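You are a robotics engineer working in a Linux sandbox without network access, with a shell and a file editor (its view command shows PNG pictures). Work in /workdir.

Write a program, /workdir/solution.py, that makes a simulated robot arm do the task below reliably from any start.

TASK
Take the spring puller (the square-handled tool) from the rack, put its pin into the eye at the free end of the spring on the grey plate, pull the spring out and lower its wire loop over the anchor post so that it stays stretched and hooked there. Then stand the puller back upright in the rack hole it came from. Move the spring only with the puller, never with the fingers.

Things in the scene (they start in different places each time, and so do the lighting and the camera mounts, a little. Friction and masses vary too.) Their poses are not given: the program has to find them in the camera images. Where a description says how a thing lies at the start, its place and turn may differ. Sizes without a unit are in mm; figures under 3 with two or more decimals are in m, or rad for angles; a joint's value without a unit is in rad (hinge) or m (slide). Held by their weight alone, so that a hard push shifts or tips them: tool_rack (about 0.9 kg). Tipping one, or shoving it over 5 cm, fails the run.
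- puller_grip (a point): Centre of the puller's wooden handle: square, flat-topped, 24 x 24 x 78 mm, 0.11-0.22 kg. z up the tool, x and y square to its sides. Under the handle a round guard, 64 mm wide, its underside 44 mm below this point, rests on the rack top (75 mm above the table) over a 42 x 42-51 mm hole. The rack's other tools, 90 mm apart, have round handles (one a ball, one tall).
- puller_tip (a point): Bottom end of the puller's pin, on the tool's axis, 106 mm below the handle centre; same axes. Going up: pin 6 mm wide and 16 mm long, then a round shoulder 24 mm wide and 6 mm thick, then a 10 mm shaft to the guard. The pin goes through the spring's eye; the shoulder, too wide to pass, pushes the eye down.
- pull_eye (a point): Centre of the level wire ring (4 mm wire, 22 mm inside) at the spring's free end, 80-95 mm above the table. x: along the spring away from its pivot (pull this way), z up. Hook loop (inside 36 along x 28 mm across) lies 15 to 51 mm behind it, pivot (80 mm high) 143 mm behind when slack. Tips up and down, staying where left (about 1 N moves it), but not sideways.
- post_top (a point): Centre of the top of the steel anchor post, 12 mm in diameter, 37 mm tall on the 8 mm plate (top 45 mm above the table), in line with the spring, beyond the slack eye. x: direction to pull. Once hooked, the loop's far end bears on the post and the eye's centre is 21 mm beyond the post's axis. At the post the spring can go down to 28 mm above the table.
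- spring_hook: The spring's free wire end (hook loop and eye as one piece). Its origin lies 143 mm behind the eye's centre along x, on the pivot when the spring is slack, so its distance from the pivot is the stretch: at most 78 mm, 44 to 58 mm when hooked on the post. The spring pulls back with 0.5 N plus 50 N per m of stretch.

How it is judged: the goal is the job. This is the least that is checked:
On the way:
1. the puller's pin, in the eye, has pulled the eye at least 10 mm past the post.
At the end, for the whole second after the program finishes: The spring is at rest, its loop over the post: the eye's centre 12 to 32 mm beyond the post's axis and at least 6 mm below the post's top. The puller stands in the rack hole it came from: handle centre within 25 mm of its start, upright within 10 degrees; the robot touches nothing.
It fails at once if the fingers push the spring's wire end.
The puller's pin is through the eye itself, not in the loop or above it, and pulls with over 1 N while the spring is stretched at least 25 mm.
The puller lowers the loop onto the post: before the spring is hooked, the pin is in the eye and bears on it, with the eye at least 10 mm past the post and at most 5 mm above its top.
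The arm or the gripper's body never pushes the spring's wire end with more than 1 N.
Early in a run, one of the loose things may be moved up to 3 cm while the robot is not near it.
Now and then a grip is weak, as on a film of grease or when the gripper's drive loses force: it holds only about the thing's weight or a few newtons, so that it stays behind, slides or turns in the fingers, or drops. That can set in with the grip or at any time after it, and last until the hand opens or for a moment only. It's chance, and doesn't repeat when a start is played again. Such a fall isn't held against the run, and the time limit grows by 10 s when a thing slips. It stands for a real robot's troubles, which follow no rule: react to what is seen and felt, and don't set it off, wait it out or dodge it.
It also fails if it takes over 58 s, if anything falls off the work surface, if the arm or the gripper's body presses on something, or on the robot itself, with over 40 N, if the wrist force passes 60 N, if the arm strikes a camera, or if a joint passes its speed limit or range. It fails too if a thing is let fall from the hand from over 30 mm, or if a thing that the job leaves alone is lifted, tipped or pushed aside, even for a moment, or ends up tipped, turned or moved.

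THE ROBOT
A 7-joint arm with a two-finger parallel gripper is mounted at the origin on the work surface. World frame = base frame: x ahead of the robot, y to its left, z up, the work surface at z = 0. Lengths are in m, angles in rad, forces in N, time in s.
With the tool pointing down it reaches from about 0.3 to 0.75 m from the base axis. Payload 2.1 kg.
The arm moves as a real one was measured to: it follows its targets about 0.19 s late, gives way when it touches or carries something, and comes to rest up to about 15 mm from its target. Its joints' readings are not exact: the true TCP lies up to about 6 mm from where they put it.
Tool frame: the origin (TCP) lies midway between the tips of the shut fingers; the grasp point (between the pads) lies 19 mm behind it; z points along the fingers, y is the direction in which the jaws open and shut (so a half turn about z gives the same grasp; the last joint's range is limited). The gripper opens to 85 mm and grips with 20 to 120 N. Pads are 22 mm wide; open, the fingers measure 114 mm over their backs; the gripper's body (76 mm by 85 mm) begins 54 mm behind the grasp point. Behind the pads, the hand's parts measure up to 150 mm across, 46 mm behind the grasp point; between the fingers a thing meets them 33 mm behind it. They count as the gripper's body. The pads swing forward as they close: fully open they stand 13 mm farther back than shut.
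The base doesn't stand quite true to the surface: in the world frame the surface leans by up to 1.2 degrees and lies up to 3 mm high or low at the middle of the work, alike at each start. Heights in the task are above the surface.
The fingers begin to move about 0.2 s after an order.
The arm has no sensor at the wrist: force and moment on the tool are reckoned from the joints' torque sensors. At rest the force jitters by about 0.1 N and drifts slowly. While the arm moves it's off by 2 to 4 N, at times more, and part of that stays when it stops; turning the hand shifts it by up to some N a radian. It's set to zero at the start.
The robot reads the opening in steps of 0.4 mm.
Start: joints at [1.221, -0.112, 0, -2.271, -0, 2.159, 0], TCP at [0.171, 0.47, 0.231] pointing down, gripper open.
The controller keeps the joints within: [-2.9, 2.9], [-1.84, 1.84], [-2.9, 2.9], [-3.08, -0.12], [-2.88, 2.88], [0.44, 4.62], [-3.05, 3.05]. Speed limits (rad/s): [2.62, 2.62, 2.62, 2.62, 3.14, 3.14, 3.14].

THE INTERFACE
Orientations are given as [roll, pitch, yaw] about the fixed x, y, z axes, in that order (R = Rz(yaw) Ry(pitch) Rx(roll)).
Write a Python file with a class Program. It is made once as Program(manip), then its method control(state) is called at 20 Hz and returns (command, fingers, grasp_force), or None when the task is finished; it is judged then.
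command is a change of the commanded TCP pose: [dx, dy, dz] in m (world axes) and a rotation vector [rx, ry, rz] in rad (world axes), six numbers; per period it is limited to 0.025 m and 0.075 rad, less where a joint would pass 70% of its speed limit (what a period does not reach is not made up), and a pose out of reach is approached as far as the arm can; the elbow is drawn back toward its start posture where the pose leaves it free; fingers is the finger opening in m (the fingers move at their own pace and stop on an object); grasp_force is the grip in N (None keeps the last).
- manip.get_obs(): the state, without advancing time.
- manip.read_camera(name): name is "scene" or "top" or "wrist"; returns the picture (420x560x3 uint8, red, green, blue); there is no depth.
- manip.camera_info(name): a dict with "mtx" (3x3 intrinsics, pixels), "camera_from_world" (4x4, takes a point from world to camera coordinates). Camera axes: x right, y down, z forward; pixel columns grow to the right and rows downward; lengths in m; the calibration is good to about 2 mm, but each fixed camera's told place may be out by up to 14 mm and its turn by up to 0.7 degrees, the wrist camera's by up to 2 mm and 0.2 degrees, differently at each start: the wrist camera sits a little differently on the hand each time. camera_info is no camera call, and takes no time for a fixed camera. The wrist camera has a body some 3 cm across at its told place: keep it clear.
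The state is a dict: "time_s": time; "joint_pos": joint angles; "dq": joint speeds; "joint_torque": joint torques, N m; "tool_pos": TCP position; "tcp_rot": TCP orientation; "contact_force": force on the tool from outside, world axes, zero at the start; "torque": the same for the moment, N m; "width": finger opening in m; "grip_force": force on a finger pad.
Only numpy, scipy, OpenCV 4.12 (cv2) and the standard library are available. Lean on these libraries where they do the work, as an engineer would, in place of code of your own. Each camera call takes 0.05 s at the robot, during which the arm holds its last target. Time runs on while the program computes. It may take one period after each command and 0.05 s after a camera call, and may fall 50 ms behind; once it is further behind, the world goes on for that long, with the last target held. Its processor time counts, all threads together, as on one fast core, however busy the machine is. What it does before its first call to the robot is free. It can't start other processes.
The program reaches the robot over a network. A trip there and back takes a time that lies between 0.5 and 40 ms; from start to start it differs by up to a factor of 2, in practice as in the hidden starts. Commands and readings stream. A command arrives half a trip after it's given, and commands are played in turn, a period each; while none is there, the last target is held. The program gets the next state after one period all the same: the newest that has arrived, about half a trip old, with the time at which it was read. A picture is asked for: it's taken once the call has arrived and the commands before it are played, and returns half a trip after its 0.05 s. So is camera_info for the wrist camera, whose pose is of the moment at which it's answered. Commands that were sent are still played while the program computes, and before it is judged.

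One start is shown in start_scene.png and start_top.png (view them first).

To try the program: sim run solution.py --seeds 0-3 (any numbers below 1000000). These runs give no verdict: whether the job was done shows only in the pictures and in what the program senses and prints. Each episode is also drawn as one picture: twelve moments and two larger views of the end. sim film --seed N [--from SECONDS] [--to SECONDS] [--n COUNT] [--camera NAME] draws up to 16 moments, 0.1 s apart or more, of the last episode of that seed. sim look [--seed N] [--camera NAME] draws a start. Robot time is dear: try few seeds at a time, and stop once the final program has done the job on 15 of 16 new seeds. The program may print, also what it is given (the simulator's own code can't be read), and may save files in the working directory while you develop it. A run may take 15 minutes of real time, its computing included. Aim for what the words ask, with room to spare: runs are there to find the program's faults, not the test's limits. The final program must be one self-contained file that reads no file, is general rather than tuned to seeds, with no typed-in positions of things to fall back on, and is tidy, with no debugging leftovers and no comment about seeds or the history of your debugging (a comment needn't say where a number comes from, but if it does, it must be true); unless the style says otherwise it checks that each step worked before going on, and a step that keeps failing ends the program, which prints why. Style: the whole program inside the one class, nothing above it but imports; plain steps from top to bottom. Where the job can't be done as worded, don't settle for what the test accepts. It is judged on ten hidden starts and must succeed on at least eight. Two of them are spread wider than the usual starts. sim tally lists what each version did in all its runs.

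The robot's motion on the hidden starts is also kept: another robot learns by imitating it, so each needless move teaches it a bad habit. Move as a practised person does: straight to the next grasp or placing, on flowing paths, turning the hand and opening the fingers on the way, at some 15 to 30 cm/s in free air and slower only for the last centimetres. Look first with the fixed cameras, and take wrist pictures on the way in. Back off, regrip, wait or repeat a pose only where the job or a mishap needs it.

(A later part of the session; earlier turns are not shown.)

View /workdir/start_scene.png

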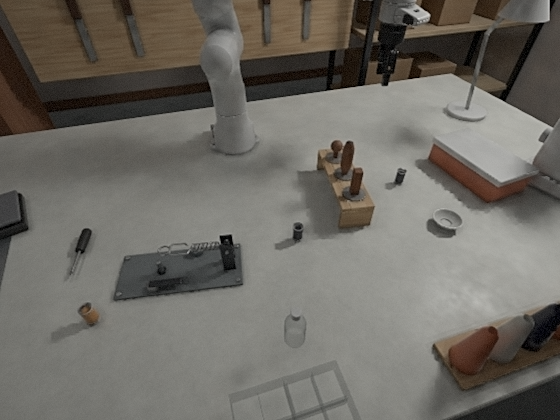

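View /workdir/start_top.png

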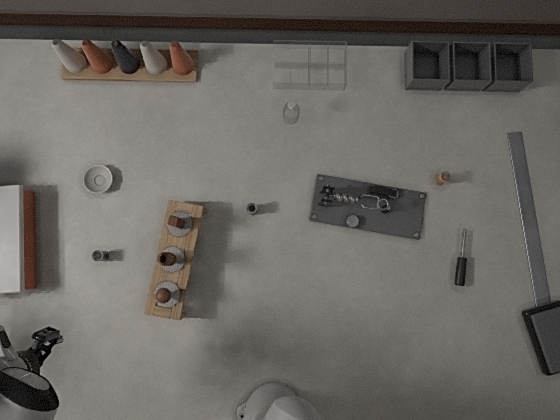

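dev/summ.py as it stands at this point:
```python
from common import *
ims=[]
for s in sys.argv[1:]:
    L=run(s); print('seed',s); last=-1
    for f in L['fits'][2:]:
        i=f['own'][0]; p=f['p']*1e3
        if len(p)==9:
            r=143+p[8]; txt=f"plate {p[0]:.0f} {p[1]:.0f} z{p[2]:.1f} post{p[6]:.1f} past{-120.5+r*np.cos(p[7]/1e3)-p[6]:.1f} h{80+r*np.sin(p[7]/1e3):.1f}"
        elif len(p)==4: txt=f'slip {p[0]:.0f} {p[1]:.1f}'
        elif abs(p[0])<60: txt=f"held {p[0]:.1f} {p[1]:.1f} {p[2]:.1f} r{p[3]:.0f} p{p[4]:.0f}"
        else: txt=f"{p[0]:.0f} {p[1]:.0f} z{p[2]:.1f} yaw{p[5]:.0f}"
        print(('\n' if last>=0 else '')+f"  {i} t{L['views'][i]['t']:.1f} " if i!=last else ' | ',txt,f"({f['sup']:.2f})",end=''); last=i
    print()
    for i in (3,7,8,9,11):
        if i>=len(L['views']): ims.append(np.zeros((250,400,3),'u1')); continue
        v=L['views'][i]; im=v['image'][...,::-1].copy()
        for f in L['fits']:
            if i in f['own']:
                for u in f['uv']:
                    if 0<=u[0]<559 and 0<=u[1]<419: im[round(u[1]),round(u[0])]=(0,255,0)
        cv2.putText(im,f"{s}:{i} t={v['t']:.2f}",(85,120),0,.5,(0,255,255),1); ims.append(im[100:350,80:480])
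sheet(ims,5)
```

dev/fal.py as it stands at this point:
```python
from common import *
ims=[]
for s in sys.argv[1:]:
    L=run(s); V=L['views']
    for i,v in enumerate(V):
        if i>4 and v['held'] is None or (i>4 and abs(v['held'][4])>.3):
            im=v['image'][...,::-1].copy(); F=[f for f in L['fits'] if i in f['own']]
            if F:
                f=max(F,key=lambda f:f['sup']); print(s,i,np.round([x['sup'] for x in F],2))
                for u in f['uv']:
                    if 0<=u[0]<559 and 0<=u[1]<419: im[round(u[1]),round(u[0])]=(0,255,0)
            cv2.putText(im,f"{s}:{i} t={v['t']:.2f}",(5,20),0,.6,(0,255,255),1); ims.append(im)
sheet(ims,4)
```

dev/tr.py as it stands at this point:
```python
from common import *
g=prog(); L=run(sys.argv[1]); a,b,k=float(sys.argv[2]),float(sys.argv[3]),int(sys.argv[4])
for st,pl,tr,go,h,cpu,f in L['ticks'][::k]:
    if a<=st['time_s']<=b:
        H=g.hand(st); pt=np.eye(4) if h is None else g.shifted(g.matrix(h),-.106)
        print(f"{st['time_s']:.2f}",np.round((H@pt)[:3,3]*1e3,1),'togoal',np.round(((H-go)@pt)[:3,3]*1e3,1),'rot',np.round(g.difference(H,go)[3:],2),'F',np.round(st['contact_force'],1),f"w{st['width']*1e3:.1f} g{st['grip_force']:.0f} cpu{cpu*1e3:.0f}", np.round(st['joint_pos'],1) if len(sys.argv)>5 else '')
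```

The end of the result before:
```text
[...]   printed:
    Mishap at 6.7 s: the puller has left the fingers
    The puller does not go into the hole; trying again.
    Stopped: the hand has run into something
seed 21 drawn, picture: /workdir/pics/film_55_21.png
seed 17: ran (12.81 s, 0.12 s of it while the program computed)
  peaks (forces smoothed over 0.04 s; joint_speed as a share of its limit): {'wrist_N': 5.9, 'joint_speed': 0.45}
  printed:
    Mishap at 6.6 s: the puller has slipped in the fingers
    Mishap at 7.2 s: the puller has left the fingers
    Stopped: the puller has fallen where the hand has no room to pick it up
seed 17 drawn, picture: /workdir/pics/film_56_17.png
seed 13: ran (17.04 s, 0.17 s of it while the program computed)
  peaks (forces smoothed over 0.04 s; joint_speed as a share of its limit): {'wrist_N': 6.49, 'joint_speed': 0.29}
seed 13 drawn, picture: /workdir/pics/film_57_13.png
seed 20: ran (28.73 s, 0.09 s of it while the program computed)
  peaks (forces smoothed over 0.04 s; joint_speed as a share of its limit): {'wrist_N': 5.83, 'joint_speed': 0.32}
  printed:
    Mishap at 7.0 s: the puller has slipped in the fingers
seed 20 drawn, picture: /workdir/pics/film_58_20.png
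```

```bash
cd /workdir/dev; python3 summ.py 13 20 | cut -c1-170; python3 fal.py 21 17; python3 tr.py 21 8 20 6 q
```

View /tmp/z.png

View /workdir/pics/film_55_21.png

```text
seed 13
  2 t2.0  502 156 z4.7 yaw145 (0.53)
  3 t2.4  503 154 z3.8 yaw139 (0.43) |  412 142 z123.0 yaw432 (0.49)
  4 t3.8  held 1.0 2.1 2.7 r6 p-17 (0.46)
  5 t4.6  slip -4 0.3 (0.40)
  6 t6.1  slip 18 -0.5 (0.36) |  plate 609 -217 z4.0 post41.7 past-19.3 h84.8 (0.53)
  7 t6.8  slip -3 0.6 (0.36) |  plate 609 -217 z5.3 post42.9 past-20.4 h81.0 (0.58)
  8 t8.6  slip 28 0.1 (0.36) |  plate 609 -217 z5.3 post42.9 past19.9 h76.3 (0.53)
  9 t11.4  slip 25 -0.6 (0.38) |  plate 609 -219 z4.3 post43.0 past18.9 h61.1 (0.57) |  plate 609 -219 z4.3 post43.0 past19.8 h33.6 (0.65)
  10 t12.7  slip -2 -0.9 (0.42)
  11 t15.5  502 153 z3.6 yaw135 (0.38) |  410 138 z122.6 yaw254 (0.48)
seed 20
  2 t2.2  428 233 z5.4 yaw-303 (0.50)
  3 t2.6  428 232 z4.7 yaw-305 (0.57) |  425 233 z123.6 yaw-545 (0.45)
  4 t4.0  held -0.2 0.6 2.7 r0 p6 (0.47)
  5 t4.7  slip 70 8.8 (0.45)
  6 t6.8  slip 60 -10.4 (0.30) |  slip -9 -23.0 (0.43)
  7 t9.2  slip 8 0.1 (0.48)
  8 t12.0  429 231 z3.2 yaw-309 (0.60) |  426 232 z122.4 yaw-268 (0.49)
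  9 t12.4  429 231 z5.3 yaw-308 (0.60)
  10 t12.8  429 231 z5.2 yaw-309 (0.59) |  426 232 z124.2 yaw-266 (0.49)
  11 t14.2  held 1.0 0.1 3.3 r-3 p-17 (0.46)
  12 t15.0  slip 50 8.2 (0.45)
  13 t17.1  slip 0 0.7 (0.43) |  plate 514 -268 z3.4 post45.2 past-22.9 h88.7 (0.57)
  14 t17.8  slip 0 0.3 (0.40) |  plate 513 -272 z3.8 post45.6 past-23.2 h86.2 (0.62)
  15 t19.9  slip 53 9.7 (0.43) |  plate 513 -272 z3.8 post45.6 past18.3 h70.5 (0.61)
  16 t22.7  slip -5 -0.2 (0.42) |  plate 513 -274 z3.4 post44.9 past17.7 h56.3 (0.51) |  plate 513 -274 z3.4 post44.9 past21.2 h29.2 (0.59)
  17 t24.5  slip 0 0.4 (0.42)
  18 t27.2  429 231 z3.4 yaw-307 (0.57) |  428 230 z122.4 yaw-276 (0.50)
21 6 [0.3 0.27 0.31 0.27 0.13 0.12 0.14 0.08]
21 7 [0.42 0.47 0.26 0.19]
21 8 [0.27]
21 9 [0.24 0.26]
17 7 [0.1 0.27 0.1 0.16]
17 9 [0.29 0.22 0.22 0.29]
8.01 [549.2 -65.4 354.4] togoal [2.9 1.4 4.4] rot [0.01 -0.02 0.01] F [2 0.6 0.2] w56.1 g0 cpu31 [0.2 -0 -0.3 -1.9 0 1.8 -0]
8.62 [544.3 -60.6 343.1] togoal [75.4 -134.1 173.1] rot [0.01 -0 0.46] F [1.9 -3.9 3.4] w56.1 g0 cpu0 [0.1 -0 -0.3 -1.9 0 1.9 0]
8.93 [517 3.8 259.3] togoal [48.1 -69.7 89.3] rot [0.01 0.02 0.27] F [2.2 0.6 -0.3] w56.1 g0 cpu1 [0.1 -0.1 -0.1 -2.1 0 2 0.3]
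9.22 [481.6 52.3 195.1] togoal [12.7 -21.2 25.1] rot [0.01 0.03 0.1] F [2.3 0.5 0.4] w56.1 g0 cpu0 [0.2 -0.1 -0.1 -2.3 0 2.2 0.6]
9.53 [464.6 71.5 169.1] togoal [-4.3 -2 -0.9] rot [-0 0.03 0.02] F [0.5 -0.7 1.5] w56.1 g0 cpu1 [0.2 -0.1 -0 -2.4 0 2.3 0.7]
10.01 [465.9 71.8 170.2] togoal [26.8 -26.5 107] rot [0.37 0.57 -0.03] F [0.2 -0.2 0.8] w56.1 g0 cpu0 [0.2 -0.1 -0 -2.4 0 2.3 0.7]
10.31 [474.3 74.4 152.7] togoal [35.2 -24 89.5] rot [0.28 0.45 -0.03] F [4 -1.3 1] w46.2 g0 cpu2 [0.2 -0.1 0 -2.5 -0.2 2.5 0.9]
10.61 [448.5 88.4 110.3] togoal [9.4 -9.9 47.1] rot [0.12 0.26 -0.02] F [2.1 -0.2 0.6] w46.2 g0 cpu1 [0.1 -0.1 0.1 -2.7 -0.8 2.7 1.5]
10.91 [436.5 93.3 84.4] togoal [-33.6 14.8 68.6] rot [0.05 0.1 -0] F [0.3 -0.6 1.6] w46.2 g0 cpu0 [0.1 -0 0.2 -2.7 -1.3 2.7 2.1]
11.21 [446 89.7 57.8] togoal [-24.2 11.2 41.9] rot [0.03 0.05 -0] F [0.1 0.3 2.3] w46.2 g0 cpu0 [0.1 0.1 0.2 -2.7 -1.6 2.7 2.3]
11.51 [466.6 78.7 26.8] togoal [-3.6 0.2 11] rot [0.03 0.05 -0.01] F [2.6 -0.8 1.6] w46.2 g0 cpu0 [0.1 0.2 0.2 -2.6 -1.7 2.7 2.4]
11.81 [471 78.3 14.6] togoal [0.8 -0.3 -1.3] rot [0.03 0.04 -0.01] F [1.8 -1.2 1.5] w46.2 g0 cpu1 [0.1 0.3 0.2 -2.5 -1.8 2.7 2.5]
12.18 [522.6 49 -58.6] togoal [-0.4 4.2 -202.6] rot [0.03 0.03 -0.01] F [1 -1 2.7] w22.4 g88 cpu0 [0.1 0.3 0.2 -2.5 -1.8 2.7 2.5]
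12.47 [524.5 44.1 -56.8] togoal [1.4 -0.8 -200.8] rot [0.02 0.02 -0.02] F [1.8 0.3 -1.6] w22.4 g88 cpu1 [0.1 0.3 0.1 -2.5 -1.8 2.7 2.5]
12.78 [531.5 43.6 -18.5] togoal [8.5 -1.3 -162.5] rot [0.02 0.03 -0.03] F [1.2 0.2 -1.6] w22.4 g88 cpu0 [0.1 0.1 0.1 -2.6 -1.6 2.7 2.3]
13.07 [534.8 48.3 63.9] togoal [102.4 -181.5 -160.9] rot [-0.47 -0.44 0.46] F [2.4 -1.8 -0.5] w22.4 g88 cpu3 [0.1 -0.1 0.1 -2.6 -1.3 2.7 2]
13.38 [519.8 57.1 131.9] togoal [87.4 -172.7 -92.9] rot [-0.42 -0.41 0.41] F [1.4 -1.3 -1.5] w22.4 g88 cpu1 [0.2 -0.3 0.1 -2.7 -0.9 2.6 1.6]
13.68 [484.2 108.5 173.5] togoal [95.7 -367.3 -102.1] rot [-1.44 -0.68 0.57] F [2.5 -2 -2.1] w22.4 g88 cpu0 [0.4 -0.4 0.1 -2.5 -0.4 2.3 1.5]
13.97 [451.4 179.6 204.9] togoal [62.9 -296.2 -70.8] rot [-1.23 -0.48 0.47] F [2.2 -1.1 -0.2] w22.4 g88 cpu3 [0.4 -0.3 0 -2.4 -0.1 2.1 1.5]
14.28 [430.9 254.7 222.9] togoal [42.4 -221.2 -52.7] rot [-0.98 -0.33 0.37] F [0.5 -0.1 -0.9] w22.4 g88 cpu2 [0.5 -0.3 -0 -2.2 0.2 2.1 1.5]
14.57 [412.4 314.4 231.6] togoal [23.9 -161.4 -44] rot [-0.74 -0.23 0.3] F [1 -0.7 0.3] w22.4 g88 cpu2 [0.5 -0.3 -0.1 -2.3 0.4 2.1 1.4]
14.88 [402.7 378.9 240.6] togoal [14.2 -97 -35] rot [-0.46 -0.16 0.2] F [0.1 0 0.3] w22.4 g88 cpu0 [0.6 -0.3 -0.1 -2.4 0.8 2.2 1.3]
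15.24 [389.7 445.3 252.1] togoal [0.9 1.3 18] rot [0.34 -0.07 0.11] F [1.2 -0.1 -1.9] w22.4 g88 cpu1 [0.6 -0.3 -0.2 -2.5 1.2 2.2 1]
15.54 [387 472.8 263.2] togoal [-1.8 28.8 29.1] rot [0.47 -0.05 0.04] F [1 1.2 -1.1] w22.4 g88 cpu1 [0.7 -0.3 -0.2 -2.5 1.4 2.2 0.9]
15.84 [389.2 470.2 249.5] togoal [0.3 26.2 15.4] rot [0.37 -0.03 0.03] F [0.7 -0.2 -0.2] w22.4 g88 cpu0 [0.7 -0.3 -0.2 -2.5 1.3 2.3 1.1]
16.14 [386 462.2 246] togoal [-2.8 18.2 131.9] rot [0.17 -0.02 0.03] F [2.7 0.2 -0.6] w22.4 g88 cpu3 [0.7 -0.3 -0.1 -2.4 1 2.4 1.4]
16.44 [386.2 450.7 236.5] togoal [-2.6 6.7 122.4] rot [0.06 -0.03 0.02] F [1 1.7 -0.1] w22.4 g88 cpu4 [0.7 -0.3 -0.1 -2.4 0.9 2.4 1.6]
16.74 [390.7 440.6 189.6] togoal [1.9 -3.5 75.5] rot [0.02 -0.02 0.01] F [0.3 0.8 1.3] w22.4 g88 cpu2 [0.7 -0.2 -0.1 -2.4 0.9 2.4 1.5]
17.04 [387 443.3 134.5] togoal [-1.8 -0.7 93.4] rot [0.02 -0.02 0.01] F [0.6 2 -0.9] w22.4 g88 cpu0 [0.7 -0.1 -0.1 -2.5 1 2.5 1.4]
17.34 [387.5 443.7 98.4] togoal [-1.3 -0.3 57.3] rot [0.02 -0.02 0.01] F [0.2 0.1 -0.5] w22.4 g88 cpu0 [0.7 -0.1 -0.1 -2.5 1.1 2.6 1.2]
17.64 [390.5 446.8 75.2] togoal [1.7 2.8 34.1] rot [0.04 -0.02 0.01] F [-0.5 -0.4 9.1] w22.4 g89 cpu0 [0.7 0 -0.1 -2.5 1.3 2.6 1.1]
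17.94 [394.7 451.9 77] togoal [5.8 7.8 35.9] rot [0.06 -0.03 -0.01] F [-6.1 -5.9 22.9] w22.4 g91 cpu0 [0.7 0 -0.1 -2.5 1.3 2.6 1.1]
```

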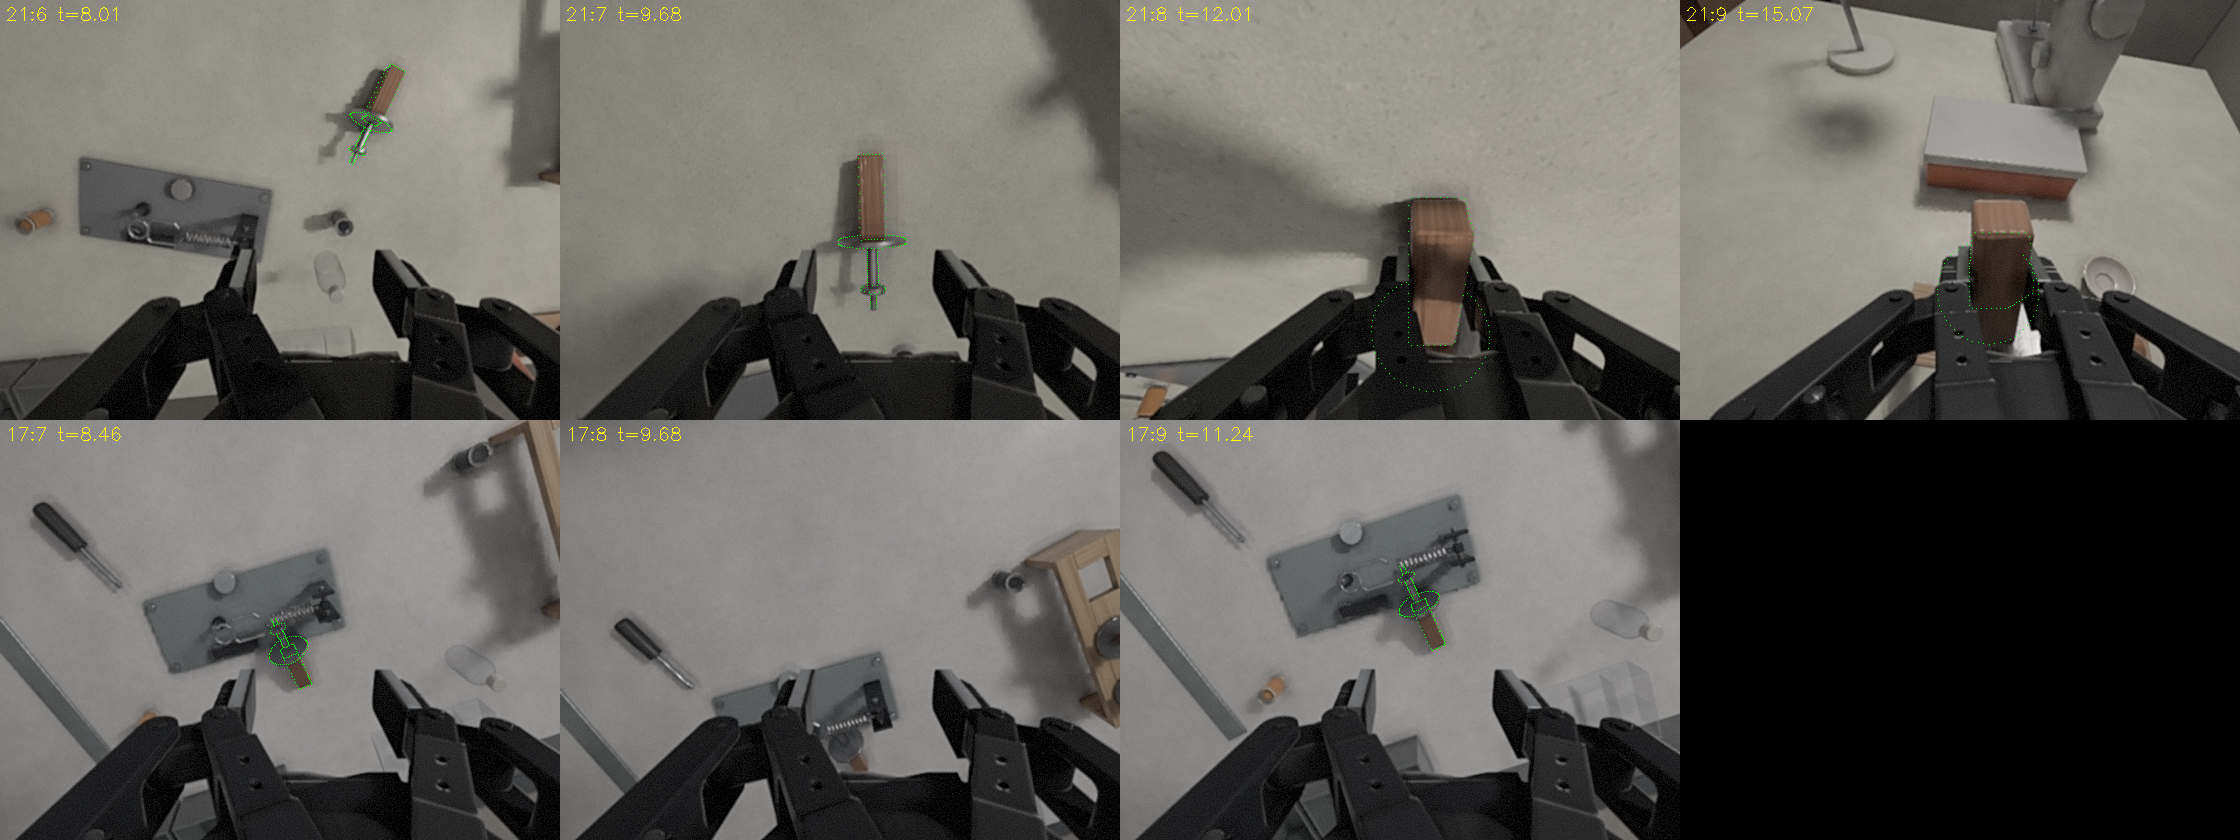

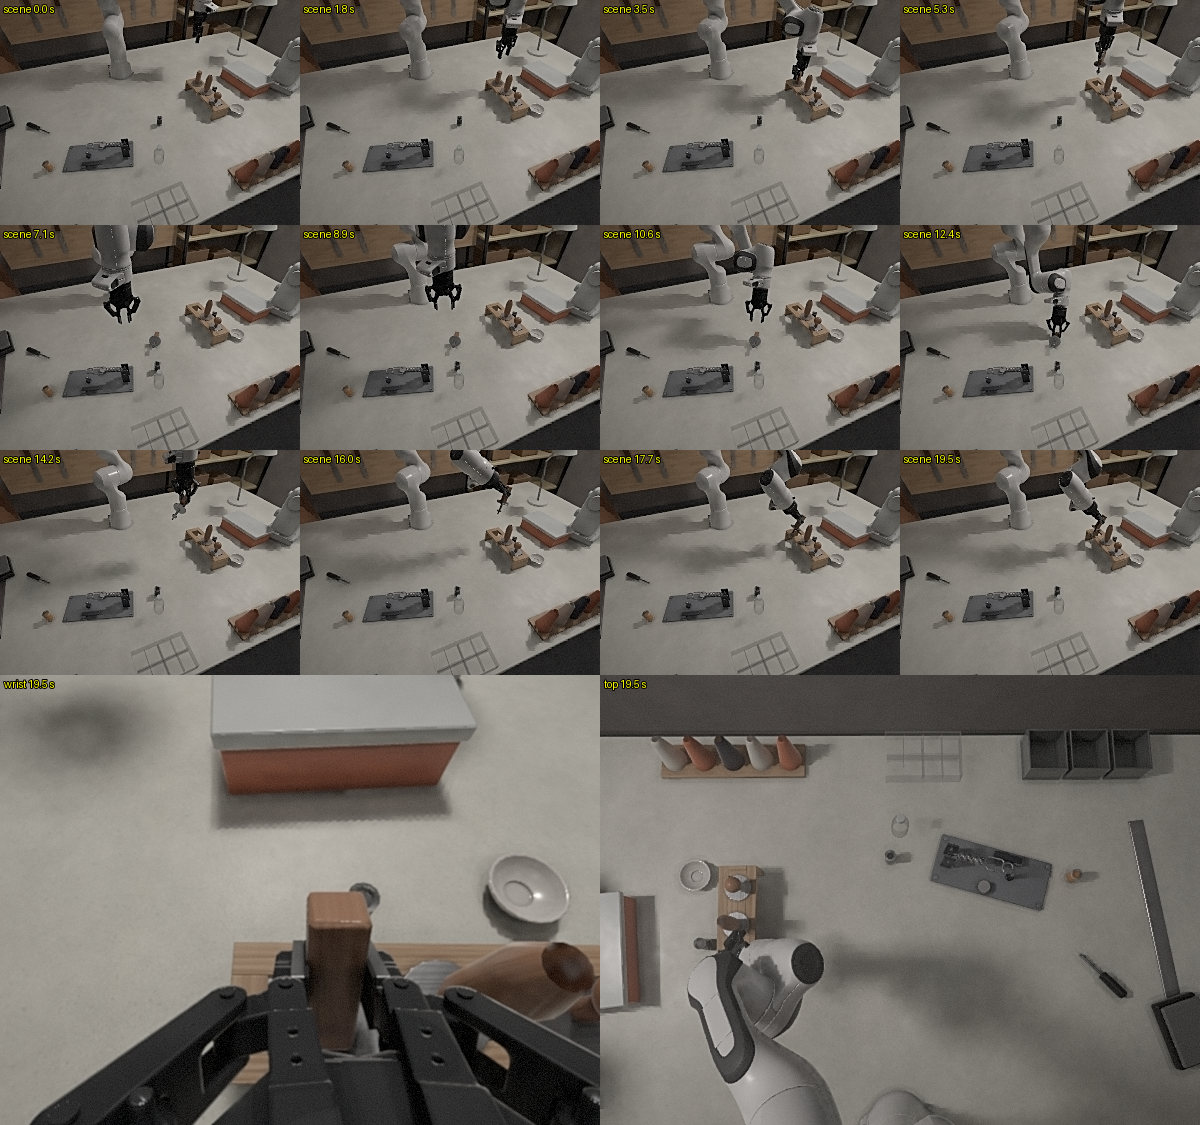

